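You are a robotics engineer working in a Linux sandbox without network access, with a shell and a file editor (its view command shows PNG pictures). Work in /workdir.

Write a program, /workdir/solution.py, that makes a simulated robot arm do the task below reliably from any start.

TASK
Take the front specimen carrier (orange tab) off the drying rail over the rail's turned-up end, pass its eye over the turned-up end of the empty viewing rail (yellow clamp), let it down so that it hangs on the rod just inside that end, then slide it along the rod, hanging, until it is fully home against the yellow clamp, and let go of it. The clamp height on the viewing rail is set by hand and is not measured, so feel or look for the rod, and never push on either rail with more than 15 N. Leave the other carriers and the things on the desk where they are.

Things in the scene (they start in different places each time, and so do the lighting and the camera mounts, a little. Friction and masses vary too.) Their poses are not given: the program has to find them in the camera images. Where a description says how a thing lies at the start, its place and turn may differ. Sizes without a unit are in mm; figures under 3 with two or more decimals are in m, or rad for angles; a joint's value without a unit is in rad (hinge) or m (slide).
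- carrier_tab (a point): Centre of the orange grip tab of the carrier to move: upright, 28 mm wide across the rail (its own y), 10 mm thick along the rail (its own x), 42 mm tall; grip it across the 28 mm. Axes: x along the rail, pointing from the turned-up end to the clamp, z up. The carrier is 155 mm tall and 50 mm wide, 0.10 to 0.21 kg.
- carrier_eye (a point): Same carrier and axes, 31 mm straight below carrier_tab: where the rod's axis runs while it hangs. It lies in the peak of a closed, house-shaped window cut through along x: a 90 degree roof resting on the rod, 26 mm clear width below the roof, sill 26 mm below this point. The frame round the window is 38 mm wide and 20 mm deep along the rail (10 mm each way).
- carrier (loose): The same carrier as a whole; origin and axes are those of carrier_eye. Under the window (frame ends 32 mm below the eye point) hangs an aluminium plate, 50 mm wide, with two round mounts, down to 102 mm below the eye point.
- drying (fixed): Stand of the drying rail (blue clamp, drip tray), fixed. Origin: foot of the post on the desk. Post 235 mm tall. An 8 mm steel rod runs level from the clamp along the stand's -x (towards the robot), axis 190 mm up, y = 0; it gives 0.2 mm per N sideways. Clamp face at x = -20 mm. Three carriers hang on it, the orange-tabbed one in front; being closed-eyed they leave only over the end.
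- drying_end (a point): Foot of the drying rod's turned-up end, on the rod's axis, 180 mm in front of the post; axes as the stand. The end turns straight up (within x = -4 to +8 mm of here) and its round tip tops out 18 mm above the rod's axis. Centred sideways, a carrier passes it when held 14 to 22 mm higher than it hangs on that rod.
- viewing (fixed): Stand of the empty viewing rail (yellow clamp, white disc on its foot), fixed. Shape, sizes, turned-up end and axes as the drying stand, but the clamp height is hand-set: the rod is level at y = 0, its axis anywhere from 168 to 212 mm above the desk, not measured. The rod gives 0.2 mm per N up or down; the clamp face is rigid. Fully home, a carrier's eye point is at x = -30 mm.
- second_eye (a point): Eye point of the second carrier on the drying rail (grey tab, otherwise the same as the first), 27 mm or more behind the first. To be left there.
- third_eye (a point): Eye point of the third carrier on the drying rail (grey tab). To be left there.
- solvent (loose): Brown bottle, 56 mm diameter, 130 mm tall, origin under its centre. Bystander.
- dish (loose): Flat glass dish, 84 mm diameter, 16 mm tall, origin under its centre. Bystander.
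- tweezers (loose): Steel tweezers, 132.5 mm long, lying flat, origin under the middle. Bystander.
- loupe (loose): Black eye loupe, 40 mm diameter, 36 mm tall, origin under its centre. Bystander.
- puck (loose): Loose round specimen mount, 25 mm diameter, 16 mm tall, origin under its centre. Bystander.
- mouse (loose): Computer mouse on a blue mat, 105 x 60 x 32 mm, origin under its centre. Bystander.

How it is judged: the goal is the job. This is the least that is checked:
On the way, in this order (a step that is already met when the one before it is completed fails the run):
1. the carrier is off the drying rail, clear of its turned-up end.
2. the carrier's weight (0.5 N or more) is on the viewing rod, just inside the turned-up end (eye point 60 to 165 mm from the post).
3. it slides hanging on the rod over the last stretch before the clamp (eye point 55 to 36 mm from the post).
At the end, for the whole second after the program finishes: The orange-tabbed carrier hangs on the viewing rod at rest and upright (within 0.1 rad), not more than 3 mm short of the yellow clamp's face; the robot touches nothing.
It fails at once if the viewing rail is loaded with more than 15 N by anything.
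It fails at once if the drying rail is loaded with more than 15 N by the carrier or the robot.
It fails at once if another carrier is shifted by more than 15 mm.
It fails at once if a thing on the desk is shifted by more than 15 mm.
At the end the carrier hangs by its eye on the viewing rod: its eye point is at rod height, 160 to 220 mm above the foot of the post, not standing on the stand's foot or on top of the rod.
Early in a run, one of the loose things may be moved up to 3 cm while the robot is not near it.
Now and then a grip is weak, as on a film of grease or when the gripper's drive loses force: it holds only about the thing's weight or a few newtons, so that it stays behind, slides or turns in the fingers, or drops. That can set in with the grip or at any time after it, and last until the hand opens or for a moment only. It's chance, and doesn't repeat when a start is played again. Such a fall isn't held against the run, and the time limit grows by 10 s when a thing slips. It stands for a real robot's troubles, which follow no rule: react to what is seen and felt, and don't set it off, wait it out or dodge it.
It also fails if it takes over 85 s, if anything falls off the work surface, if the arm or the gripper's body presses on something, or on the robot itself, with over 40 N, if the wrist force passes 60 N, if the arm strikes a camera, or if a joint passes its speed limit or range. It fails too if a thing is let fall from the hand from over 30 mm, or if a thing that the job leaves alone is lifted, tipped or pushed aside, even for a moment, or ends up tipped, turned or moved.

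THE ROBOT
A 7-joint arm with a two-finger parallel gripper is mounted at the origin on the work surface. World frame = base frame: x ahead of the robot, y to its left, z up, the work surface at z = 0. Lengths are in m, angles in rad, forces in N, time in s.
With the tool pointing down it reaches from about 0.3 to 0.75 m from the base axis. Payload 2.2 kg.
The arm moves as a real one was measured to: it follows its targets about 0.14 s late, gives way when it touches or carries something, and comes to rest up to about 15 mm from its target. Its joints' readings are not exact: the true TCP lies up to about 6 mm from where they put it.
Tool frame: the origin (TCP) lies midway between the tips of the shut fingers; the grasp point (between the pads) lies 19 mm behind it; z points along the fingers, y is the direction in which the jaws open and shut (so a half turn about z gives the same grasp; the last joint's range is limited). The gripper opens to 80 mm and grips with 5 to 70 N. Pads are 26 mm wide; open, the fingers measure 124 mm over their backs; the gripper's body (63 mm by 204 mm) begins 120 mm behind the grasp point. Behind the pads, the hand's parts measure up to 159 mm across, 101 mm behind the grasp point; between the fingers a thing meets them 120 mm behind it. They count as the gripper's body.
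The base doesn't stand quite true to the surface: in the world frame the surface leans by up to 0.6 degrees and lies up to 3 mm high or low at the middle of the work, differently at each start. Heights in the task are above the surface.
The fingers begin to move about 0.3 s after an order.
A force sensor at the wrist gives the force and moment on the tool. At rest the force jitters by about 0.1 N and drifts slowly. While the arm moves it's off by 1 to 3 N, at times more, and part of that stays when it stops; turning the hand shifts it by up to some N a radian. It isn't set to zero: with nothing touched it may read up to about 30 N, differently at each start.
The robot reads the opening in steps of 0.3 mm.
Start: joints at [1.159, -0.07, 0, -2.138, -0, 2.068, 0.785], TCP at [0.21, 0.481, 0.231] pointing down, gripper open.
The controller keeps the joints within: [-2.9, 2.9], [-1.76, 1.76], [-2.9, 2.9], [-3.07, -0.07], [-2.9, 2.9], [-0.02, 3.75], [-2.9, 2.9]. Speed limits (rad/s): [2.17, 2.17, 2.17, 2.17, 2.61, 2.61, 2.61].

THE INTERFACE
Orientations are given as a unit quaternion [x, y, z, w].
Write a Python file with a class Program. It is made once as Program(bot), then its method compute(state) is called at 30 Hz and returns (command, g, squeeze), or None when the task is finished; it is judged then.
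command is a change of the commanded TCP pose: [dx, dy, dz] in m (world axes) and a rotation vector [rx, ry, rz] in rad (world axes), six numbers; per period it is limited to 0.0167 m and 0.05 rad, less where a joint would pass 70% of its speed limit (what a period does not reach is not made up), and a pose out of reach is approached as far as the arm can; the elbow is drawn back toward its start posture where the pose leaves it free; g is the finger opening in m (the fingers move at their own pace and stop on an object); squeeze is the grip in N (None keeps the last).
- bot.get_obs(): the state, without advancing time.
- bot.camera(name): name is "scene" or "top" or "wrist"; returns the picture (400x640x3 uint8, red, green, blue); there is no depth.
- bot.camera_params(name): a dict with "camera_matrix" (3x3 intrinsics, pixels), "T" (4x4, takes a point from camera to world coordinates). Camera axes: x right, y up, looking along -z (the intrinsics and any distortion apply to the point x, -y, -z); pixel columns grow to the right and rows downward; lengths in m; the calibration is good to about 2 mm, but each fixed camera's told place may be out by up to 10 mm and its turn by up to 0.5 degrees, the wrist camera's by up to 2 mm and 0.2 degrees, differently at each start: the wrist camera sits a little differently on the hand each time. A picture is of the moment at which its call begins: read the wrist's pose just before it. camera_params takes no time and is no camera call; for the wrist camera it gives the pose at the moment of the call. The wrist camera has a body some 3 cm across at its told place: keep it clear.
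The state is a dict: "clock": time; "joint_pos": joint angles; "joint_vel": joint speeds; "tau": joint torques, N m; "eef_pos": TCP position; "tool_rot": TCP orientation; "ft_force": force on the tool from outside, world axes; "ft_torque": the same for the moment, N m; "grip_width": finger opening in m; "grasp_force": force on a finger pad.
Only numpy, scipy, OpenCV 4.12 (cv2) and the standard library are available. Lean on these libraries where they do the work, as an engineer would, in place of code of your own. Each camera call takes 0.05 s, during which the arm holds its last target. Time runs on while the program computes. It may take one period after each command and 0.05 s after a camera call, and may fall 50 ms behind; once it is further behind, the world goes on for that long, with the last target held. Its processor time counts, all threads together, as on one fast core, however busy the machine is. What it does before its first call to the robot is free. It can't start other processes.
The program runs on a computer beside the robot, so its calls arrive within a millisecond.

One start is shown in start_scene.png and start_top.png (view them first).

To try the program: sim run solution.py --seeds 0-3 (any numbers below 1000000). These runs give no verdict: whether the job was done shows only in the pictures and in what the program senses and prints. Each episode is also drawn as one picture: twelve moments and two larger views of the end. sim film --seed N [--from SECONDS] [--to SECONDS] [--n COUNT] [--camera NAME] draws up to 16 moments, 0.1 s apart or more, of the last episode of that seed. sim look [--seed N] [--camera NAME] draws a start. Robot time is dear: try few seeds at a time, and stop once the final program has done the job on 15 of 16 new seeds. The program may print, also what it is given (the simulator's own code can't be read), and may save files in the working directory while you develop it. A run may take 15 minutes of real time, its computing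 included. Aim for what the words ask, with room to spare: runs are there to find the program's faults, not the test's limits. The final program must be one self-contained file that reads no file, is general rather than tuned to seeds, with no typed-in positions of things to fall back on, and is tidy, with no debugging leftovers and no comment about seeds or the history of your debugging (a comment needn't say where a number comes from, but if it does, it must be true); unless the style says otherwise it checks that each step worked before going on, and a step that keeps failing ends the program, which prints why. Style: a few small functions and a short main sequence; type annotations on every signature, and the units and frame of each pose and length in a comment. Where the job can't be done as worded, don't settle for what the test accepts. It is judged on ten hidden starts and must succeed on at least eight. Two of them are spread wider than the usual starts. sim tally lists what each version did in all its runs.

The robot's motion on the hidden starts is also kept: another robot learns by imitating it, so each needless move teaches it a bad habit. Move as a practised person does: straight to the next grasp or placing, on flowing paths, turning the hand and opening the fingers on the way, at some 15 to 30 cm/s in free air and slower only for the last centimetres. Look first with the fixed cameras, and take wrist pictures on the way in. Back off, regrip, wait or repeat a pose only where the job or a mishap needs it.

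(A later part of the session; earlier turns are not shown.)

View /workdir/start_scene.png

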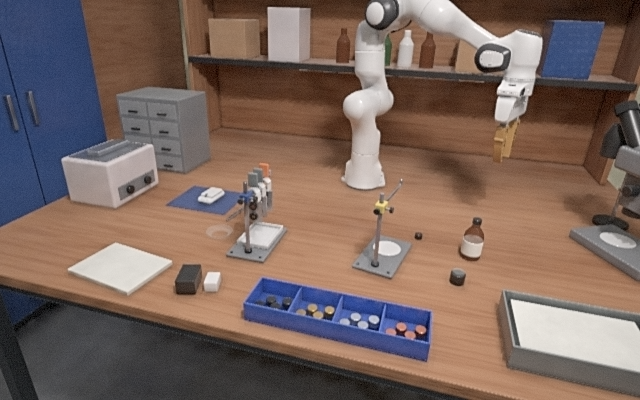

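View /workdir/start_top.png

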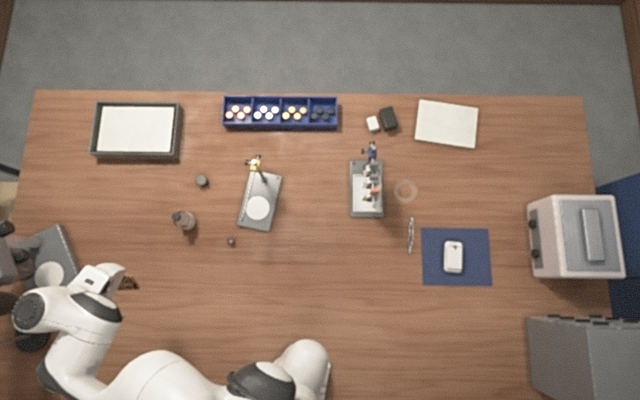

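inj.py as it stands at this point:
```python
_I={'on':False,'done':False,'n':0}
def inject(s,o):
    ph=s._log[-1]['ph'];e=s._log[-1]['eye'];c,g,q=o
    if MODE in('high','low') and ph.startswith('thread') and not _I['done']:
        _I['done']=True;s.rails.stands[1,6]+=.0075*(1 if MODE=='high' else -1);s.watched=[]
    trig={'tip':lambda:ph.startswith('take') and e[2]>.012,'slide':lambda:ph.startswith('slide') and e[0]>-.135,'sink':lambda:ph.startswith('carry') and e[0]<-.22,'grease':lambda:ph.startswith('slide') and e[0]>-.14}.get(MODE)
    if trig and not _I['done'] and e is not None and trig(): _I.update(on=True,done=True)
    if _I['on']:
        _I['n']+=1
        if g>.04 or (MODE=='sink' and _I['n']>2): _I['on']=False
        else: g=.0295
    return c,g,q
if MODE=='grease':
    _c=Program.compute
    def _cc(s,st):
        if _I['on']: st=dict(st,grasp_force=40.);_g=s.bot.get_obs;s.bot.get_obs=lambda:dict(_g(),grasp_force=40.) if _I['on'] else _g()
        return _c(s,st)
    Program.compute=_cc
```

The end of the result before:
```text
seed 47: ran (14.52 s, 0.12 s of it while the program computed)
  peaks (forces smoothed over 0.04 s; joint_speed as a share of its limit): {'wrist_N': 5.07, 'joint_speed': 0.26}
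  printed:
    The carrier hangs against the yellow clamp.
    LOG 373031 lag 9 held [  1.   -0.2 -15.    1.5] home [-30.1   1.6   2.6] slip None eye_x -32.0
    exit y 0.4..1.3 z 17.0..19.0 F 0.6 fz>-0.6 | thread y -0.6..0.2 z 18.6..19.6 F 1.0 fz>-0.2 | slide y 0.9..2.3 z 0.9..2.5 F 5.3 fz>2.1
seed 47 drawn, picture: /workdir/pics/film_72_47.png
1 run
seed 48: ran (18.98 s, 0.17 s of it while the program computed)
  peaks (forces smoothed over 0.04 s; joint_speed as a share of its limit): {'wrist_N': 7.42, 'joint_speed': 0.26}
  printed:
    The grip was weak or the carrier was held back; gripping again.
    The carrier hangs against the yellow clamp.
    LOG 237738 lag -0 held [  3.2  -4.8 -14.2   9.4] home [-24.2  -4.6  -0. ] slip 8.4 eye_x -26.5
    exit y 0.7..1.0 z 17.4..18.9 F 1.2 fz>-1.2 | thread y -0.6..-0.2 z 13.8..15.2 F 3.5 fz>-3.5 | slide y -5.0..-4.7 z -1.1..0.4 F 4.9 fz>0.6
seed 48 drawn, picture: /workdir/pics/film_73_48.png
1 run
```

```bash
cd /workdir; python3 show.py 237738 l 7.4 19 4 | cut -c1-140; python3 show.py 237738 p 7 19 | cut -c1-160
```

View /workdir/pics/film_73_48.png

```text
 7.58 [-164.0   -0.3   14.6] e [   0.4    0.3    3.3] push [  19.1   -0.8   18.0] F [  -0.3    0.0   -4.2] 25.6 40 let_down travel 
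 7.71 [-158.4   -0.2   15.1] e [   1.3    0.2    2.5] push [  21.8   -0.9   15.3] F [  -1.4    0.1   -5.4] 25.6 40 let_down travel 
 7.89 [-150.9   -0.2   13.9] e [   1.2    0.2    0.3] push [  17.4   -0.6    5.7] F [  -0.7    0.0   -4.0] 25.6 40 let_down travel 
 8.07 [-143.4   -0.3   10.2] e [  -3.1    0.3   -3.4] push [   2.4    0.0   -2.3] F [   0.2    0.3   -0.6] 25.6 40 let_down travel 
 8.21 [-142.4   -0.8    7.1] e [  -3.0    0.6   -3.9] push [   0.9    1.1   -4.2] F [   0.2    0.3    0.4] 25.6 40 let_down travel 
 8.39 [-143.9   -0.5    1.0] e [  -2.1    0.5   -2.8] push [   1.0    1.1   -3.4] F [   0.3   -0.1    0.3] 25.8 18 let_down travel SLIP
 8.57 [-145.8   -0.1   -8.6] e [  -0.2    0.1   -0.5] push [   3.6    0.6    1.3] F [   0.1   -0.0    0.2] 24.1 40 let_down travel SLIP
 8.71 [-145.8    0.1   -9.7] e [  -0.2   -0.1   -1.0] push [   2.8    0.0   -2.6] F [   0.1   -0.0    0.4] 24.1 40 let_down travel SLIP
 8.89 [-145.4    0.4  -11.5] e [  -0.6   -0.4   -1.6] push [   1.7   -0.8   -2.8] F [  -0.1    0.6    2.2] 24.1 40 let_down hold SLIP
 9.07 [-145.4    0.4  -11.9] e [  -0.6   -0.4   -2.0] push [   1.0   -1.2   -4.8] F [  -0.7    0.7    3.5] 24.1 40 let_down hold SLIP
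 9.21 [-146.0   -0.0    6.6] e [   0.0    0.0    0.1] push [   0.0    0.0   -1.1] F [  -0.7    1.0    4.3] 24.1 40 let_go hold SLIP
 9.39 [-145.9    0.4    6.8] e [  -0.1   -0.4   -0.1] push [  -0.2   -1.0   -1.8] F [  -0.6   -0.2    4.3] 24.1 40 let_go hold SLIP
 9.57 [-145.9    0.4    7.0] e [  -0.1   -0.4   -0.2] push [  -0.4   -1.9   -2.1] F [  -0.5    0.3    3.5] 30.4 0 let_go hold SLIP
 9.71 [-146.1   -0.2    6.6] e [   0.1    0.2    0.1] push [   0.1   -0.1   -1.4] F [  -0.1    0.3    2.0] 43.2 0 find_carrier hold SLIP
 9.89 [-146.6   -1.5    6.7] e [   0.2    0.6    0.1] push [   0.3    0.9   -1.3] F [  -0.1    0.1    2.0] 55.4 0 find_carrier hold SLIP
10.07 [-146.5   -1.5    6.7] e [   0.1    0.4    0.0] push [   0.4    1.2   -1.4] F [  -0.1    0.2    2.3] 55.9 0 find_carrier hold SLIP
10.21 [-146.5   -1.3    6.7] e [   0.1    0.3    0.0] push [   0.4    1.0   -1.5] F [   0.0    0.2    2.3] 55.9 0 find_carrier hold SLIP
10.39 [-146.5   -1.3    6.7] e [   0.1    0.2    0.0] push [   0.6    1.0   -1.3] F [   0.1    0.3    2.4] 55.9 0 find_carrier hold SLIP
10.57 [-146.4   -1.2    6.6] e [   0.1    0.0    0.1] push [   0.7    0.8   -1.3] F [   0.2    0.2    2.2] 55.9 0 find_carrier hold SLIP
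10.71 [-146.4   -1.1    6.6] e [   0.1   -0.0    0.1] push [   0.8    0.7   -1.2] F [   0.2    0.2    2.2] 55.9 0 find_carrier hold SLIP
10.89 [-146.4   -1.2    6.6] e [   0.1   -0.0    0.1] push [   1.0    0.7   -1.1] F [   0.2    0.3    2.1] 55.9 0 find_carrier hold SLIP
11.07 [-146.4   -1.3    6.6] e [   0.2   -0.0    0.1] push [   1.2    0.7   -1.0] F [   0.2    0.2    2.1] 55.9 0 find_carrier hold SLIP
11.21 [-146.4   -1.3    6.6] e [   0.2   -0.0    0.1] push [   1.3    0.6    0.0] F [   0.2    0.2    2.2] 55.9 0 find_carrier travel SLIP
11.39 [-146.3   -1.4    6.8] e [   0.0    0.1    3.4] push [   0.5    1.3   23.4] F [   0.0    0.2    2.0] 55.9 0 find_carrier travel SLIP
11.57 [-145.1   -1.4   19.2] e [  -1.4    0.3    4.8] push [  -5.7    2.1   33.9] F [   0.3    0.2    1.4] 55.9 0 find_carrier travel SLIP
11.71 [-145.7   -1.1   35.9] e [  -2.3    0.4    4.4] push [  -9.4    2.3   33.1] F [   0.7    0.0    1.2] 55.9 0 find_carrier travel SLIP
11.89 [-150.4   -0.4   59.5] e [  -2.5    0.2   -0.3] push [ -14.5    1.8   14.6] F [   0.3   -0.0    2.1] 55.9 0 find_carrier travel SLIP
12.07 [-157.5   -0.1   70.6] e [  -2.2    0.3   -2.3] push [ -12.0    2.1   -0.4] F [  -0.1    0.1    2.3] 55.9 0 find_carrier hold SLIP
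12.21 [-160.8   -0.1   70.5] e [  -1.3    0.2   -0.8] push [  -7.8    2.0    2.6] F [  -0.1    0.0    2.4] 55.9 0 find_carrier hold SLIP
12.39 [-162.6    0.3   68.8] e [  -0.1    0.0    1.2] push [  -6.3    1.8    5.7] F [  -0.0    0.1    2.0] 55.9 0 find_carrier hold SLIP
12.57 [-162.5    0.5   69.3] e [  -0.1    0.1    0.5] push [  -4.1    2.0   -2.0] F [   0.1    0.0    0.0] 55.9 0 grip travel SLIP
12.71 [-162.7    0.8   67.4] e [   1.8   -0.3   -2.9] push [   3.2    0.7  -16.8] F [   0.0    0.1    0.5] 55.9 0 grip travel SLIP
12.89 [-160.5    1.2   54.6] e [   3.9   -0.7   -3.1] push [   9.5   -0.3  -20.5] F [  -0.3    0.1    0.1] 55.9 0 grip travel SLIP
13.07 [-154.5    1.0   36.5] e [   2.5   -0.4   -0.3] push [   8.5   -0.1  -14.1] F [  -0.2    0.2    0.3] 55.9 0 grip travel SLIP
13.21 [-149.9    0.6   25.4] e [   1.6   -0.3   -0.3] push [   5.9    0.0  -10.9] F [  -0.1    0.2    0.0] 55.9 0 grip travel SLIP
13.39 [-146.1   -0.0   14.9] e [   0.9    0.1    1.4] push [   4.1    0.8    1.6] F [   0.2    0.3   -0.2] 55.9 0 grip hold SLIP
13.57 [-145.3    0.1   13.7] e [   1.1   -0.2    0.5] push [   4.3    0.1    2.1] F [  -0.1    0.1   -0.0] 55.9 0 grip hold SLIP
13.71 [-144.9   -0.0   13.9] e [   0.7   -0.1    0.1] push [   4.2    0.3    2.0] F [  -0.3   -0.1    0.0] 51.4 0 grip hold SLIP
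13.89 [-144.7   -0.3   13.9] e [   0.6   -0.0    0.0] push [   4.5    0.3    2.0] F [   0.1   -0.0    1.5] 33.8 0 grip hold SLIP
14.12 [-141.3   -5.0   -0.2] e [   1.5    0.0    0.0] push [  19.7    0.3    0.8] F [  -0.2    0.0    1.7] 23.6 40 slide_home travel 
14.26 [-137.0   -4.9    0.4] e [   5.0    0.0    0.0] push [  33.7    0.2   -0.7] F [  -1.5   -0.1    1.0] 23.6 40 slide_home travel 
14.44 [-117.0   -4.9   -0.6] e [   2.4    0.0    0.0] push [  30.8    0.3   -1.6] F [  -0.8    0.2    1.4] 23.6 40 slide_home travel 
14.62 [ -95.2   -4.9   -0.8] e [  -0.9   -0.0   -0.0] push [  23.6    0.4   -1.3] F [  -1.3    0.3    4.0] 23.6 40 slide_home travel 
14.76 [ -83.1   -4.9   -0.7] e [   0.5    0.0    0.0] push [  29.2    0.6   -1.1] F [  -1.1    0.5    3.7] 23.6 40 slide_home travel 
14.94 [ -64.4   -4.8   -0.5] e [  -0.4   -0.0   -0.0] push [  26.4    1.1   -1.5] F [  -1.2    0.7    2.9] 23.6 40 slide_home travel 
15.12 [ -46.8   -4.7   -0.2] e [  -0.5   -0.0   -0.0] push [  19.6    1.1   -1.4] F [  -1.5   -0.0    3.9] 23.6 40 slide_home travel 
15.26 [ -37.4   -4.7   -0.7] e [  -1.2   -0.0   -0.0] push [  11.5    1.3   -0.5] F [  -0.6    0.5    4.6] 23.6 40 slide_home travel 
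15.44 [ -32.1   -4.7   -0.3] e [  -0.7   -0.0   -0.0] push [   9.6    1.6   -0.1] F [  -0.9    0.5    3.7] 23.6 40 slide_home travel 
15.62 [ -29.1   -4.7   -0.1] e [   0.1    0.0    0.0] push [  10.6    1.9   -0.2] F [  -1.2    0.3    3.4] 23.6 40 slide_home travel 
15.76 [ -26.5   -4.7   -0.2] e [   0.2    0.0    0.0] push [  11.1    2.1   -0.1] F [  -1.0    0.4    3.3] 23.6 40 slide_home travel 
15.94 [ -24.6   -4.7   -0.1] e [   2.0    0.0    0.0] push [  16.8    2.2   -0.1] F [  -2.4    0.1    3.5] 23.6 40 slide_home travel 
16.12 [ -27.3    0.3   14.1] e [   0.3   -0.1    0.1] push [   0.9   -0.3    0.4] F [  -3.9   -0.3    3.6] 23.6 40 let_go hold 
16.26 [ -27.6    0.2   14.0] e [   0.5   -0.1    0.2] push [   1.6   -0.2    0.6] F [  -2.6   -0.7    3.1] 23.6 40 let_go hold 
16.44 [ -27.5    0.4   14.1] e [   0.4   -0.2    0.2] push [   1.6   -0.9    0.7] F [  -1.5   -0.4    2.5] 29.8 0 let_go hold 
16.62 [ -26.5    1.2   14.3] e [  -0.6   -1.1   -0.1] push [  -0.6   -3.4    4.8] F [   0.1    0.1    1.3] 47.7 0 withdraw travel 
16.76 [ -26.3    0.7   14.6] e [  -0.8   -0.5    3.6] push [  -1.6   -2.2   24.9] F [  -0.1    0.3    1.0] 55.4 0 withdraw travel 
16.94 [ -23.2    0.2   28.2] e [  -2.0   -0.0    4.6] push [  -5.2   -1.7   38.4] F [   0.2   -0.2    0.0] 55.9 0 withdraw travel 
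17.12 [ -23.4    0.6   57.5] e [  -2.1    0.1    0.8] push [  -5.7   -1.4   22.7] F [   0.5    0.1    1.1] 55.9 0 withdraw travel 
17.26 [ -24.3    0.4   73.1] e [  -1.1    0.3   -1.4] push [  -4.2   -0.8   14.3] F [   0.5    0.4    2.3] 55.9 0 withdraw travel 
17.44 [ -25.2    0.5   81.6] e [  -0.1    0.2    0.8] push [  -3.0   -0.8    9.3] F [   0.3   -0.0    1.5] 55.9 0 withdraw hold 
17.62 [ -24.9    0.4   84.1] e [  -0.2    0.2    0.6] push [  -3.3   -0.6    6.6] F [   0.1    0.1    1.6] 55.9 0  
cpu max [0.028, 0.029, 0.03, 0.03, 0.031]
7.24 [10, 23] tip[ 429.0  188.1  188.4] | tip[ 440.9  -60.6  209.7] | sd 0.7 lag -0 ex -145.0 ev 5.2 [   0.6    0.4  -15.1    9.9] thread travel
7.49 [10, 23] tip[ 429.0  188.1  188.4] | tip[ 440.9  -60.6  209.7] | sd 0.7 lag -0 ex -145.0 ev 5.2 [   0.6    0.4  -15.1    9.9] thread travel
7.74 [10, 23] tip[ 429.0  188.1  188.4] | tip[ 440.9  -60.6  209.7] | sd 0.7 lag -0 ex -145.0 ev 5.2 [   0.6    0.4  -15.1    9.9] let_down travel
7.99 [10, 23] tip[ 429.0  188.1  188.4] | tip[ 440.9  -60.6  209.7] | sd 0.7 lag -0 ex -145.0 ev 5.2 [   0.6    0.4  -15.1    9.9] let_down travel
8.24 [10, 23] tip[ 429.0  188.1  188.4] | tip[ 440.9  -60.6  209.7] | sd 0.7 lag -0 ex -145.0 ev 5.2 [   0.6    0.4  -15.1    9.9] let_down travel
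8.49 [10, 23] tip[ 429.0  188.1  188.4] | tip[ 440.9  -60.6  209.7] | sd 0.7 lag -0 ex -145.0 ev 5.2 [   0.6    0.4  -19.0    9.9] let_down travel
8.74 [10, 23] tip[ 429.0  188.1  188.4] | tip[ 440.9  -60.6  209.7] | sd 0.7 lag -0 ex -145.0 ev 5.2 [   0.6    0.4  -19.0    9.9] let_down travel
8.99 [10, 23] tip[ 429.0  188.1  188.4] | tip[ 440.9  -60.6  209.7] | sd 0.7 lag -0 ex -145.0 ev 5.2 [   0.6    0.4  -19.0    9.9] let_down hold
9.24 [10, 23] tip[ 429.0  188.1  188.4] | tip[ 440.9  -60.6  209.7] | sd 0.7 lag -0 ex -145.0 ev 5.2 [   0.0    0.0    0.0    0.0] let_go hold
9.49 [10, 23] tip[ 429.0  188.1  188.4] | tip[ 440.9  -60.6  209.7] | sd 0.7 lag -0 ex -145.0 ev 5.2 [   0.0    0.0    0.0    0.0] let_go hold
9.74 [10, 24] tip[ 429.3  188.7  188.4] | tip[ 441.3  -59.8  209.6] | sd 0.7 lag -0 ex -142.5 ev 1.2 [   0.0    0.0    0.0    0.0] find_carrier hold
9.99 [10, 25] tip[ 429.3  188.8  188.4] | tip[ 441.2  -59.6  209.7] | sd 0.7 lag -0 ex -140.5 ev 2.0 [   0.0    0.0    0.0    0.0] find_carrier hold
10.24 [10, 26] tip[ 429.2  188.9  188.4] | tip[ 441.2  -59.5  209.7] | sd 0.7 lag -0 ex -140.5 ev 2.6 [   0.0    0.0    0.0    0.0] find_carrier hold
10.49 [10, 27] tip[ 429.2  188.9  188.4] | tip[ 441.2  -59.5  209.7] | sd 0.7 lag -0 ex -142.5 ev 3.0 [   0.0    0.0    0.0    0.0] find_carrier hold
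10.74 [10, 28] tip[ 429.2  188.9  188.4] | tip[ 441.2  -59.4  209.7] | sd 0.7 lag -0 ex -142.5 ev 3.2 [   0.0    0.0    0.0    0.0] find_carrier hold
10.99 [10, 29] tip[ 429.2  189.0  188.5] | tip[ 441.1  -59.3  209.7] | sd 0.7 lag -0 ex -142.0 ev 3.4 [   0.0    0.0    0.0    0.0] find_carrier hold
11.24 [10, 30] tip[ 429.2  189.0  188.5] | tip[ 441.1  -59.3  209.7] | sd 0.7 lag -0 ex -142.0 ev 3.5 [   0.0    0.0    0.0    0.0] find_carrier travel
11.49 [10, 31] tip[ 429.2  189.0  188.5] | tip[ 441.1  -59.3  209.7] | sd 0.7 lag -0 ex -140.0 ev 3.6 [   0.0    0.0    0.0    0.0] find_carrier travel
11.74 [10, 32] tip[ 429.0  189.0  188.5] | tip[ 440.8  -59.3  209.8] | sd 0.7 lag -0 ex -142.5 ev 3.7 [   0.0    0.0    0.0    0.0] find_carrier travel
11.99 [10, 33] tip[ 428.8  188.9  188.5] | tip[ 440.6  -59.4  209.8] | sd 0.7 lag -0 ex -142.5 ev 3.7 [   0.0    0.0    0.0    0.0] find_carrier travel
12.24 [10, 34] tip[ 428.8  188.8  188.5] | tip[ 440.5  -59.5  209.8] | sd 0.7 lag -0 ex -143.5 ev 3.8 [   0.0    0.0    0.0    0.0] find_carrier hold
12.49 [10, 35] tip[ 428.8  188.7  188.5] | tip[ 440.5  -59.8  209.7] | sd 0.7 lag -0 ex -143.5 ev 3.9 [   0.0    0.0    0.0    0.0] grip travel
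12.74 [10, 36] tip[ 428.7  188.6  188.4] | tip[ 440.4  -59.9  209.7] | sd 0.7 lag -0 ex -144.0 ev 4.0 [   0.0    0.0    0.0    0.0] grip travel
12.99 [10, 37] tip[ 428.8  188.5  188.4] | tip[ 440.5  -60.1  209.6] | sd 0.7 lag -0 ex -143.5 ev 4.2 [   0.0    0.0    0.0    0.0] grip travel
13.24 [10, 38] tip[ 428.9  188.5  188.5] | tip[ 440.6  -60.1  209.7] | sd 0.7 lag -0 ex -142.5 ev 4.1 [   0.0    0.0    0.0    0.0] grip travel
13.49 [10, 39] tip[ 429.0  188.6  188.5] | tip[ 440.7  -60.0  209.7] | sd 0.7 lag -0 ex -142.0 ev 4.0 [   0.0    0.0    0.0    0.0] grip hold
13.74 [10, 40] tip[ 429.0  188.7  188.5] | tip[ 440.8  -59.8  209.7] | sd 0.7 lag -0 ex -142.0 ev 4.1 [   0.0    0.0    0.0    0.0] grip hold
13.99 [10, 40] tip[ 429.0  188.7  188.5] | tip[ 440.8  -59.8  209.7] | sd 0.7 lag -0 ex -142.0 ev 4.1 [   2.6    0.0  -14.0    0.0] slide_home travel
14.07 [10, 40] tip[ 429.0  188.7  188.5] | tip[ 440.8  -59.8  209.7] | sd 0.7 lag -0 ex -142.0 ev 4.1 [   3.2   -4.8  -14.2    9.4] slide_home travel
14.32 [10, 40] tip[ 429.0  188.7  188.5] | tip[ 440.8  -59.8  209.7] | sd 0.7 lag -0 ex -142.0 ev 4.1 [   3.2   -4.8  -14.2    9.4] slide_home travel
14.57 [10, 40] tip[ 429.0  188.7  188.5] | tip[ 440.8  -59.8  209.7] | sd 0.7 lag -0 ex -142.0 ev 4.1 [   3.2   -4.8  -14.2    9.4] slide_home travel
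14.82 [10, 40] tip[ 429.0  188.7  188.5] | tip[ 440.8  -59.8  209.7] | sd 0.7 lag -0 ex -142.0 ev 4.1 [   3.2   -4.8  -14.2    9.4] slide_home travel
15.07 [10, 40] tip[ 429.0  188.7  188.5] | tip[ 440.8  -59.8  209.7] | sd 0.7 lag -0 ex -142.0 ev 4.1 [   3.2   -4.8  -14.2    9.4] slide_home travel
15.32 [10, 40] tip[ 429.0  188.7  188.5] | tip[ 440.8  -59.8  209.7] | sd 0.7 lag -0 ex -142.0 ev 4.1 [   3.2   -4.8  -14.2    9.4] slide_home travel
15.57 [10, 40] tip[ 429.0  188.7  188.5] | tip[ 440.8  -59.8  209.7] | sd 0.7 lag -0 ex -142.0 ev 4.1 [   3.2   -4.8  -14.2    9.4] slide_home travel
15.82 [10, 40] tip[ 429.0  188.7  188.5] | tip[ 440.8  -59.8  209.7] | sd 0.7 lag -0 ex -142.0 ev 4.1 [   3.2   -4.8  -14.2    9.4] slide_home travel
16.07 [10, 40] tip[ 429.0  188.7  188.5] | tip[ 440.8  -59.8  209.7] | sd 0.7 lag -0 ex -142.0 ev 4.1 [   0.0    0.0    0.0    0.0] let_go hold
16.32 [10, 40] tip[ 429.0  188.7  188.5] | tip[ 440.8  -59.8  209.7] | sd 0.7 lag -0 ex -142.0 ev 4.1 [   0.0    0.0    0.0    0.0] let_go hold
16.57 [10, 40] tip[ 429.0  188.7  188.5] | tip[ 440.8  -59.8  209.7] | sd 0.7 lag -0 ex -166.0 ev -0.0 [   0.0    0.0    0.0    0.0] withdraw travel
16.82 [10, 41] tip[ 428.3  188.7  187.9] | tip[ 439.7  -59.8  208.8] | sd 0.7 lag -0 ex -26.5 ev 1.2 [   0.0    0.0    0.0    0.0] withdraw travel
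```

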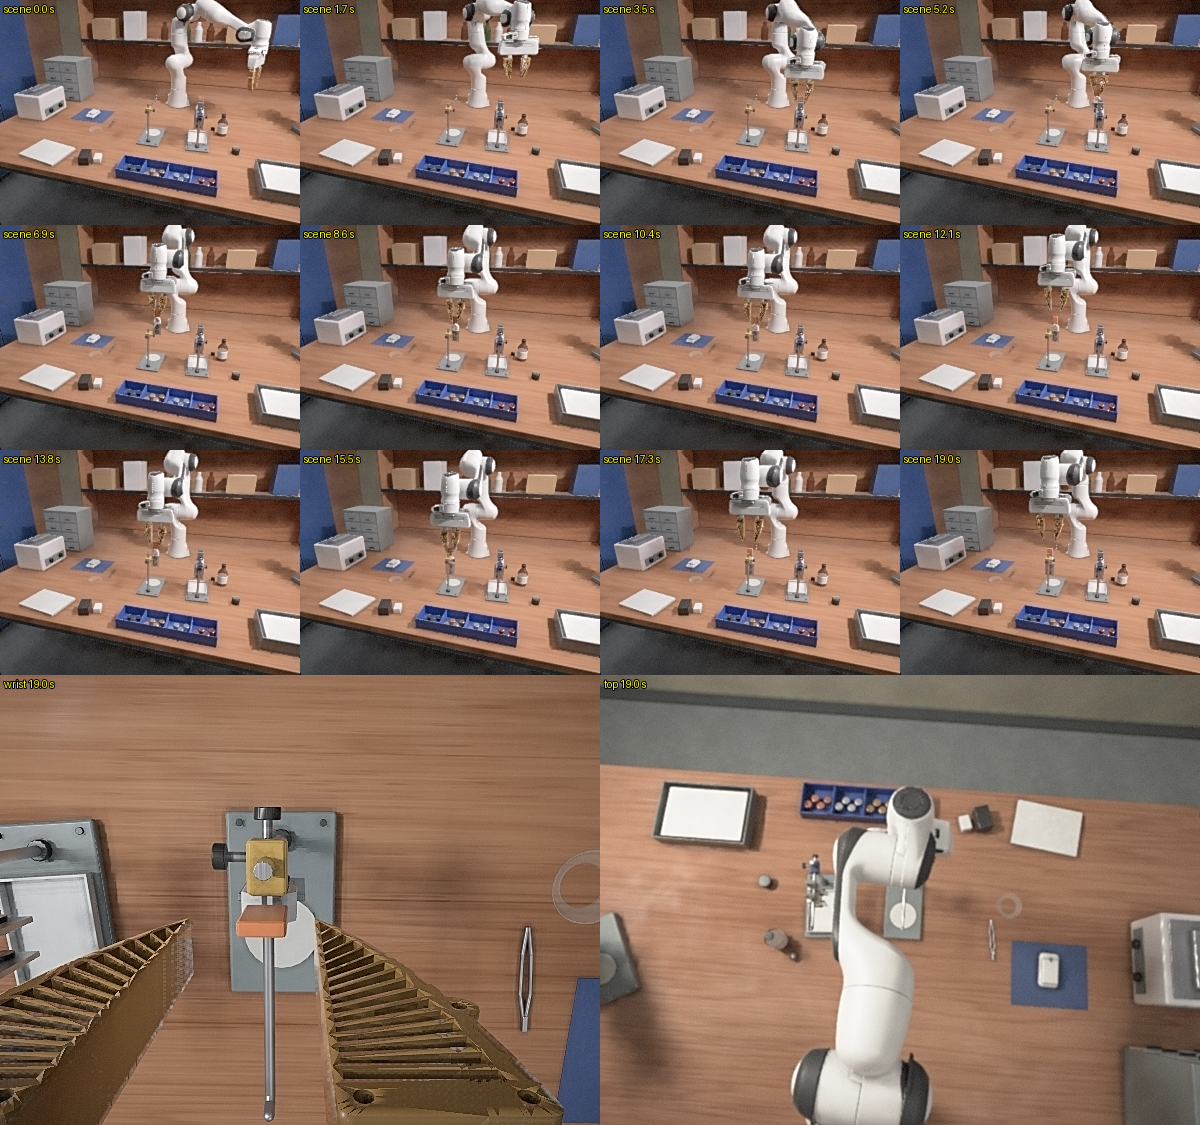

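```bash
cd /workdir; sed -n 1,50p solution.py; sed -n '/^def rod_evidence/,/^def fit_held/p' solution.py; sed -n '/# -- the steps/,$p' solution.py; python3 -m pyflakes solution.py; awk 'length>120' solution.py; wc -l solution.py
```

```text
"""Move the orange-tabbed carrier from the drying rail to the viewing rail.

The top camera finds both stands roughly. Wrist pictures taken on the way are matched to the
stands' edges, which gives the rods to about a millimetre, and to the held carrier's edges, which
shows a slip. The wrist force guards both rails, keeps the carrier on the rod and finds the clamp.

Units are m, rad, N and s. Frames:
  world    the robot's base frame, as the joint readings give it
  stand    origin at the foot of the post, x from the turned-up end to the clamp, z up
  carrier  origin at the eye point, axes as the stand it hangs on
  hand     origin at the TCP, axes as those of a carrier that is held square
"""
from __future__ import annotations

from collections import deque
from dataclasses import dataclass
from typing import Any, Callable, Generator

import cv2
import numpy as np
from scipy.interpolate import BPoly
from scipy.optimize import linear_sum_assignment
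from scipy.spatial.transform import Rotation

Array = np.ndarray
Pose = tuple[Array, Rotation]                # world frame, m
Order = tuple[Array, float, float]           # pose change (m, rad), opening (m), squeeze (N)
Steps = Generator[Order, None, Any]

# A stand; stand frame, m.
FOOT_X, FOOT_Y, FOOT_Z = (-0.180, 0.030), 0.060, 0.0075   # the foot plate's rounded outline
DISC_X, DISC_Z, DISC_R = -0.105, 0.013, 0.042
END_X, TIP_RISE, ROD_R = -0.180, 0.014, 0.0039            # TIP_RISE: the tip's centre over the rod's axis
ROD_Z = 0.190                                             # drying rod; middle of the viewing rod's range
ROD_ZS = np.arange(0.163, 0.2175, 0.001)                  # where the viewing rod's axis can be
HOME_X = -0.030                                           # eye point against the clamp
CLEAR_X, INSIDE_X = -0.205, -0.158                        # eye point well outside and inside the end
EYE_XS = np.arange(-0.166, -0.026, 0.0005)                # where the eye point of a hanging carrier can be
PASS_RISE = 0.0185                                        # eye point over the rod's axis to pass the end

# The carrier; carrier frame, m.
TAB_X, TAB_Y, TAB_FOOT, TAB_TOP = 0.005, 0.014, 0.010, 0.052
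GRIP = np.array([-0.001, 0.0, 0.014])                     # where the TCP goes

HAND_DOWN = Rotation.from_euler("x", np.pi)               # tool axes in the hand frame
OPEN, SQUEEZE = 0.056, 40.0                               # m, N
WEIGHT, RESTING = 1.5, 3.3                                # a usual carrier; load kept on the rod in sliding; N
TRIES = 5

FOOT, DISC, STEEL, TAB, CREASE = range(5)                 # kinds of edge
def rod_evidence(view: View, project: Callable[[Array], Array], stand: Array) -> Array:
    """How well a bare rod at each of ROD_ZS explains a picture; project takes world m to px."""
    outline, kinds = stand_outline(stand, to_stand(stand, view.pose[:3, 3]), False, HOME_X)
    lifts = np.outer(ROD_ZS - stand[HEIGHT], [0, 0, 1])[:, None, None]
    rods = to_world(stand, outline[kinds == STEEL] + lifts).reshape(-1, 2, 3)
    ends = project(rods)
    blur = 3 + 2 * np.linalg.norm(ends - view.project(rods), axis=2).mean(1)
    strength = edge_strength(view, ends, np.full(len(ends), STEEL), blur, np.zeros(1))
    return np.nan_to_num(strength - 0.08).clip(0, 0.4).reshape(len(ROD_ZS), -1).sum(1)


class Rails:
    """Joint Kalman estimate of both stands and of the time (s) by which a blurred picture trails its pose,
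    and the place of the orange carrier while it hangs on one of them."""

    def __init__(self, top: View) -> None:
        self.state = np.r_[find_stands(top).ravel(), 0.008]
        self.stands = self.state[:14].reshape(2, 7)
        self.sightings = [0, 0]
        common = np.diag([0.010, 0.010, 0.004, 0.007, 0.007, 0.01, 0]) ** 2
        own = np.diag([0.004, 0.004, 0.002, 0.003, 0.003, 0.025, 0.0003]) ** 2
        self.cov = np.pad(np.kron(np.ones((2, 2)), common) + np.kron(np.eye(2), own), (0, 1))
        self.cov[7 + HEIGHT, 7 + HEIGHT], self.cov[14, 14] = 0.012 ** 2, 0.01 ** 2
        self.height_votes = 0 * ROD_ZS
        self.loaded: int | None = DRYING                  # the rail that the carrier hangs on
        self.evidence = 3 * carrier_evidence(top, top.project, self.stands[DRYING]) * (EYE_XS < HOME_X - 0.054)
        self.eased, self.eased_eye_x = self.stands.copy(), self.eye_x

    @property
    def eye_x(self) -> float:
        """The hanging carrier's x; stand frame, m."""
        return EYE_XS[np.argmax(self.evidence)]

    def carrier_seen(self) -> bool:
        """Whether one place along the rod clearly stands out as the carrier's."""
        return self.evidence.max() - self.evidence[np.abs(EYE_XS - self.eye_x) > 0.004].max() > 0.8

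    def height_spread(self) -> float:
        """Standard deviation of the viewing rod's height, m."""
        return float(np.sqrt(self.cov[7 + HEIGHT, 7 + HEIGHT]))

    def ease(self, dt: float) -> None:
        """Let the values that the hand steers by follow the estimate without jumps; dt in s."""
        share = min(1.0, dt / 0.15)
        self.eased += share * (self.stands - self.eased)
        self.eased_eye_x += share * (self.eye_x - self.eased_eye_x)

    def at(self, rail: int, x: float, rise: float = 0.0, y: float = 0.0) -> Array:
        """World point at x along a rod, y beside it and rise above its axis; m."""
        return to_world(self.eased[rail], [x, y, self.eased[rail, HEIGHT] + rise])

    def along(self, rail: int, point: Array) -> Array:
        """A world point as x along a rod, y beside it and rise above its axis; m."""
        return to_stand(self.stands[rail], point) - [0, 0, self.stands[rail, HEIGHT]]

    def drift(self, distance: float) -> None:
        """Allow for the joint readings' error changing as the hand goes distance m."""
        noise = np.diag([0.003, 0.003, 0.003, 0.006, 0.006, 0.012, 0]) ** 2 * (distance + 0.003)
        self.cov[:14, :14] += np.kron([[1, 0.7], [0.7, 1]], noise)

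    def observe(self, rail: int, view: View, earlier: View, interval: float) -> None:
        """Refine by a wrist picture that shows enough of a stand; earlier is the camera interval s before."""
        def project(points: Array, lag: float) -> Array:
            pixels = view.project(points)
            return pixels + (earlier.project(points) - pixels) * lag / interval

        stand, entries = self.stands[rail].copy(), np.r_[7 * rail:7 * rail + 7, 14]
        bare_to = max(self.eye_x - 0.015, END_X + 0.014) if rail == self.loaded else (-0.13, HOME_X)[rail]
        outline, kinds = stand_outline(stand, to_stand(stand, view.pose[:3, 3]), rail == VIEWING, bare_to)
        shown = np.isfinite(view.colours(view.project(to_world(stand, outline)))).all((1, 2))
        if shown.sum() < (14 if sum(self.sightings) else 30):
            return
        outline, kinds = outline[shown], kinds[shown]
        raised, centres = (kinds == STEEL)[:, None, None] * [0, 0, 1], to_world(stand, outline.mean(1))
        prior, cov = self.state[entries], self.cov[np.ix_(entries, entries)]
        state, new_cov, agreeing = fit_edges(
            view, lambda s: project(to_world(s, outline + raised * (s[HEIGHT] - stand[HEIGHT])), s[7]), kinds,
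            project(centres, 2 * max(prior[7], 0.004)) - view.project(centres), prior, cov, (Y, X, Y, HEIGHT))
        if agreeing > 0.5:
            gain = self.cov[:, entries] @ np.linalg.inv(cov)
            self.state += gain @ (state - prior)
            self.cov += gain @ (new_cov - cov) @ gain.T
            self.sightings[rail] += 1
        lagged = lambda points: project(points, self.state[14])
        if rail == self.loaded and self.sightings[rail] and shown.sum() >= 30:
            self.evidence = 0.7 * self.evidence + carrier_evidence(view, lagged, self.stands[rail])
        elif rail == VIEWING and rail != self.loaded and self.sightings[rail]:
            self.check_height(rod_evidence(view, lagged, self.stands[rail]))

    def check_height(self, votes: Array) -> None:
        """Restart the viewing rod's height if all pictures together favour another: the fit took a wrong edge."""
        self.height_votes += votes
        best, entry = np.argmax(self.height_votes), 7 + HEIGHT
        lead = self.height_votes[best] - np.interp(self.state[entry], ROD_ZS, self.height_votes)
        if lead > 2.0 and abs(ROD_ZS[best] - self.state[entry]) > 0.009:
            self.cov[entry] = self.cov[:, entry] = 0
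            self.state[entry], self.cov[entry, entry] = ROD_ZS[best], 0.0025 ** 2


def fit_held(view: View, hand: Pose, prior: Array, spread: Array) -> tuple[Array, float]:
    # -- the steps

    def fly_in(self) -> Steps:
        """From the start, over everything on the desk, to just above the tab."""
        start = self.arm.aim[0]
        yield from self.arm.travel(lambda: [0.7 * start + 0.3 * self.tab(0.3), self.tab(0.17), self.tab(0.055)],
                                   self.axes, 0.28, 0.09)
        if not (yield from self.arm.hold(lambda: self.rails.sightings[DRYING] >= 2, 2.0)):
            raise Failure("the wrist camera does not find the drying rail")

    def grip(self) -> Steps:
        """Go astride the tab and close on it. Returns whether it is gripped."""
        arm, rails = self.arm, self.rails
        arm.zero = np.mean(arm.forces, 0)
        if (yield from arm.travel(lambda: [self.tab()], self.axes, 0.09, stop=lambda: self.load()[Z] > 5.0)):
            arm.aim_here()
            yield from arm.travel(lambda: [self.tab(0.055)], self.axes, 0.09)
            return False
        if not (yield from arm.hold(rails.carrier_seen, 1.5)):
            return False
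        arm.opening = 0.0
        yield from arm.hold(lambda: arm.state["grip_width"] < 0.044, 1.5)
        self.watched, rails.loaded = [VIEWING] if self.rail == DRYING else [], None
        arm.zero = np.mean(arm.forces, 0) - [0, 0, WEIGHT]
        firm = yield from arm.hold(lambda: arm.state["grasp_force"] > 0.9 * SQUEEZE, 1.0)
        if not firm or self.empty() or arm.state["grip_width"] > 2 * TAB_Y + 0.004:
            return False
        eye = [rails.eye_x, 0, 0] - rails.along(self.rail, arm.pose[0])
        self.held, self.new_grip, self.slipped, self.next_look = np.r_[eye[X], 0, eye[Z], 0], True, False, 0.0
        return True

    def take_off(self) -> Steps:
        """Lift the carrier and draw it over the drying rod's end. Returns False if it was hung back instead."""
        def mishap() -> bool:
            return (self.slipped or self.blocked()) and self.eye()[X] > END_X - 0.01

        arm, x = self.arm, self.eye()[X]
        lift = lambda: [self.eye_at(x, PASS_RISE)] * 2 + [self.eye_at(x - 0.012, PASS_RISE)]
        if not ((yield from arm.travel(lift, self.axes, 0.05, 0.05, mishap)) or
                (yield from arm.travel(lambda: [self.eye_at(CLEAR_X, PASS_RISE)], self.axes, 0.08, 0.08, mishap))):
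            return True
        arm.aim_here()
        yield from self.let_down(max(self.eye()[X], INSIDE_X))
        return False

    def carry_over(self) -> Steps:
        """Swing across in front of both ends, coming from the side so that the rod's height shows."""
        side = 0.07 * np.sign(self.rails.along(DRYING, self.rails.at(VIEWING, END_X))[Y])
        self.rail = VIEWING
        points = lambda: [self.eye_at(x, PASS_RISE, y, rail) for rail, x, y in (
            (DRYING, -0.24, 0), (DRYING, -0.24, side), (VIEWING, -0.235, -1.5 * side), (VIEWING, -0.245, 0),
            (VIEWING, -0.235, 0), (VIEWING, CLEAR_X - 0.005, 0))]
        if (yield from self.arm.travel(points, self.axes, 0.2, 0.045, self.empty)):
            raise Failure("the carrier fell from the hand between the rails")
        if not (yield from self.arm.hold(lambda: self.rails.height_spread() < 0.003, 2.0)):
            raise Failure("the wrist camera does not find the viewing rod")

    def thread(self) -> Steps:
        """Pass the eye over the viewing rod's end; if it touches, back off and try higher or lower."""
        arm = self.arm
        for attempt, rise in enumerate(PASS_RISE + np.array([0, 0.004, -0.004, 0.008, -0.008])):
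            if attempt:
                print("The carrier touched the viewing rod's end; trying again.")
                arm.aim_here()
                arm.trim[:2], touched_at = 0, self.eye()[Z]
                back = lambda: [self.eye_at(CLEAR_X - 0.01, touched_at), self.eye_at(CLEAR_X - 0.035, rise)]
                yield from arm.travel(back, self.axes, 0.08)
            yield from arm.travel(lambda: [self.eye_at(CLEAR_X + 0.003, rise)], self.axes, 0.05, 0.05)
            arm.zero = np.mean(arm.forces, 0)
            if not (yield from arm.travel(lambda: [self.eye_at(INSIDE_X, rise)], self.axes, 0.05, 0.05, self.blocked)):
                self.watched = []
                return
        arm.aim_here()
        yield from arm.travel(lambda: [self.eye_at(CLEAR_X, self.eye()[Z])], self.axes, 0.05)
        raise Failure("the eye does not pass over the viewing rod's end")

    def let_down(self, x: float) -> Steps:
        """Lower the eye on to the rod at x (stand frame, m) until the rod is felt; a firm touch overrules sight."""
        def as_seen() -> bool:
            return abs(self.eye()[Z]) < 0.003

        def landed() -> bool:
            return self.load()[Z] > (2.2 if as_seen() else 4.0) or self.empty()

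        arm, rise = self.arm, self.eye()[Z]
        near = lambda: [self.eye_at(x, rise)] * 2 + [self.eye_at(x, 0.002)]
        if not ((yield from arm.travel(near, self.axes, 0.05, 0.02, landed)) or
                (yield from arm.travel(lambda: [self.eye_at(x, -0.014)], self.axes, 0.02, 0.02, landed)) or
                (yield from arm.hold(landed, 0.4)) or self.slipped):
            raise Failure("the rod is not felt under the carrier's eye")
        if self.rail == VIEWING and self.eye()[X] > INSIDE_X and not (self.slipped or as_seen()):
            self.rails.stands[VIEWING, HEIGHT] += self.eye()[Z]

    def slide_home(self) -> Steps:
        """Slide the carrier, resting on the rod, until the clamp stops it. Returns whether it got there."""
        def mishap() -> bool:
            return self.slipped or np.abs(self.eye()[1:]).max() > 0.008 or np.linalg.norm(self.load()) > 9.0

        def near_home() -> bool:
            return self.eye()[X] > HOME_X - 0.003

        arm, (along, _, up) = self.arm, self.axes().as_matrix().T
        arm.soft, arm.wanted = np.eye(3) - np.outer(along, along), RESTING * up
        origin = arm.aim[0] - along * (self.rails.along(VIEWING, arm.aim[0])[X] + self.held[X])
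        slow_from = max(HOME_X - 0.005, self.eye()[X])
        if not (yield from arm.travel(lambda: [origin + along * slow_from], self.axes, 0.10, 0.02, mishap)):
            drag = np.clip(self.load()[X], -2.5, -1.0)
            yield from arm.travel(lambda: [origin + along * (HOME_X + 0.012)], self.axes, 0.02, 0.02,
                                  lambda: mishap() or (near_home() and self.load()[X] < drag - 2.5))
        return near_home()

    def let_go(self) -> Steps:
        """Stop pushing and open the fingers where they are."""
        arm = self.arm
        arm.aim_here()
        arm.trim[:2], arm.trim[3:], arm.opening, self.held = 0, 0, OPEN, None
        if not (yield from arm.hold(lambda: arm.state["grip_width"] > 0.042, 2.5)):
            raise Failure("the fingers do not open")
        self.rails.loaded, self.rails.evidence, self.watched = self.rail, 0 * EYE_XS, [self.rail]

    def find_carrier(self) -> Steps:
        """Look for the carrier on the rail; if it does not show from here, from higher up and further back."""
        arm, rails = self.arm, self.rails
        while not (yield from arm.hold(rails.carrier_seen, 1.5)):
            x, _, rise = rails.along(self.rail, arm.aim[0])
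            if x < INSIDE_X and rise > 0.05:
                raise Failure("the carrier no longer hangs on the rail")
            back = max(x - 0.05, INSIDE_X - 0.005)
            yield from arm.travel(lambda: [rails.at(self.rail, at, 0.07) for at in (x, back)], self.axes, 0.12)
        rails.eased_eye_x = rails.eye_x

    def withdraw(self) -> Steps:
        """Rise clear of the tab."""
        start, up = self.arm.aim[0], self.axes().apply([0, 0, 1])
        yield from self.arm.travel(lambda: [start + 0.07 * up], self.axes, 0.15)
        yield from self.arm.hold(lambda: np.abs(self.arm.state["joint_vel"]).max() < 0.03, 0.5)
726 solution.py
```

```bash
cd /workdir; python3 - <<'E'
s=open('solution.py').read()
def R(a,b):
    global s
    assert s.count(a)==1,a
    s=s.replace(a,b)
R("        self.height_votes = 0 * ROD_ZS\n","        self.height_votes = 0 * ROD_ZS                    # all pictures' evidence for the viewing rod's height\n")
R("""        if rail == self.loaded and self.sightings[rail] and shown.sum() >= 30:
""","""        if self.sightings[rail] and rail == self.loaded and shown.sum() >= 30:
""")
R("elif rail == VIEWING and rail != self.loaded and self.sightings[rail]:","elif self.sightings[rail] and rail == VIEWING and self.loaded != VIEWING:")
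open('solution.py','w').write(s)
E
m=tip; (cat solution.py hook.py; echo "MODE='$m'"; sed "s/and e\[2\]>.012/and e[0]<-.152/" inj.py) > dev_$m.py; sim run dev_$m.py --seeds 42; python3 show.py 377885 p 7 20 | cut -c1-140
```

```text
seed 42: ran (12.81 s, 0.12 s of it while the program computed)
  peaks (forces smoothed over 0.04 s; joint_speed as a share of its limit): {'wrist_N': 2.32, 'joint_speed': 0.22}
  printed:
    Stopped: the carrier no longer hangs on the rail
    LOG 377885 lag 0 held [  1.3  -0.  -13.9   1. ] home [-157.9   -0.2  -14. ] slip 5.0 eye_x -146.5
    exit y -1.6..1.7 z 17.9..23.2 F 1.5 fz>-0.5 | thread - | slide -
seed 42 drawn, picture: /workdir/pics/film_74_42.png
1 run
7.17 [10, 24] tip[ 469.2  163.7  195.5] | tip[ 426.9  -73.2  207.7] | sd 0.4 lag 0 ex -139.0 ev 5.6 [   0.0    0.0    0.0    0.0] let_go hol
7.42 [10, 25] tip[ 469.2  163.7  195.4] | tip[ 426.9  -73.2  207.6] | sd 0.4 lag 0 ex -139.0 ev 5.6 [   0.0    0.0    0.0    0.0] let_go hol
7.67 [10, 26] tip[ 469.2  163.7  195.4] | tip[ 426.9  -73.2  207.6] | sd 0.4 lag 0 ex -166.0 ev -0.0 [   0.0    0.0    0.0    0.0] find_carr
7.92 [11, 26] tip[ 469.1  163.7  195.8] | tip[ 426.9  -73.2  207.7] | sd 0.4 lag 0 ex -139.5 ev 0.7 [   0.0    0.0    0.0    0.0] find_carri
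8.18 [12, 26] tip[ 469.3  163.7  196.0] | tip[ 426.9  -73.2  207.7] | sd 0.4 lag 0 ex -139.5 ev 1.2 [   0.0    0.0    0.0    0.0] find_carri
8.43 [13, 26] tip[ 469.4  163.7  196.1] | tip[ 427.0  -73.2  207.7] | sd 0.4 lag 0 ex -139.5 ev 1.5 [   0.0    0.0    0.0    0.0] find_carri
8.68 [14, 26] tip[ 469.4  163.7  196.2] | tip[ 427.0  -73.2  207.7] | sd 0.4 lag 0 ex -139.5 ev 1.8 [   0.0    0.0    0.0    0.0] find_carri
8.93 [15, 26] tip[ 469.4  163.7  196.2] | tip[ 427.0  -73.2  207.8] | sd 0.4 lag 0 ex -139.5 ev 1.9 [   0.0    0.0    0.0    0.0] find_carri
9.18 [16, 26] tip[ 469.5  163.7  196.3] | tip[ 427.0  -73.2  207.8] | sd 0.4 lag 0 ex -139.5 ev 2.1 [   0.0    0.0    0.0    0.0] find_carri
9.43 [17, 26] tip[ 469.5  163.7  196.4] | tip[ 427.0  -73.2  207.8] | sd 0.4 lag 0 ex -139.5 ev 2.1 [   0.0    0.0    0.0    0.0] find_carri
9.68 [18, 26] tip[ 469.1  163.6  196.5] | tip[ 426.8  -73.2  208.0] | sd 0.4 lag 1 ex -139.5 ev 1.9 [   0.0    0.0    0.0    0.0] find_carri
9.93 [19, 26] tip[ 468.7  163.6  196.6] | tip[ 426.4  -73.3  208.0] | sd 0.4 lag 1 ex -145.5 ev 1.7 [   0.0    0.0    0.0    0.0] find_carri
10.18 [20, 26] tip[ 468.7  163.6  196.8] | tip[ 426.4  -73.3  208.1] | sd 0.4 lag 1 ex -146.0 ev 1.8 [   0.0    0.0    0.0    0.0] find_carr
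10.43 [21, 26] tip[ 468.6  163.6  196.8] | tip[ 426.4  -73.3  208.2] | sd 0.4 lag 0 ex -146.0 ev 1.8 [   0.0    0.0    0.0    0.0] find_carr
10.68 [22, 26] tip[ 468.6  163.5  196.8] | tip[ 426.4  -73.3  208.2] | sd 0.4 lag 0 ex -146.0 ev 1.9 [   0.0    0.0    0.0    0.0] find_carr
10.93 [23, 26] tip[ 468.6  163.5  196.9] | tip[ 426.4  -73.3  208.2] | sd 0.4 lag 0 ex -146.5 ev 2.0 [   0.0    0.0    0.0    0.0] find_carr
11.18 [24, 26] tip[ 468.5  163.5  196.9] | tip[ 426.4  -73.3  208.2] | sd 0.4 lag 0 ex -146.5 ev 2.0 [   0.0    0.0    0.0    0.0] find_carr
11.43 [25, 26] tip[ 468.5  163.5  196.9] | tip[ 426.4  -73.3  208.2] | sd 0.4 lag 0 ex -146.5 ev 2.0 [   0.0    0.0    0.0    0.0] find_carr
```

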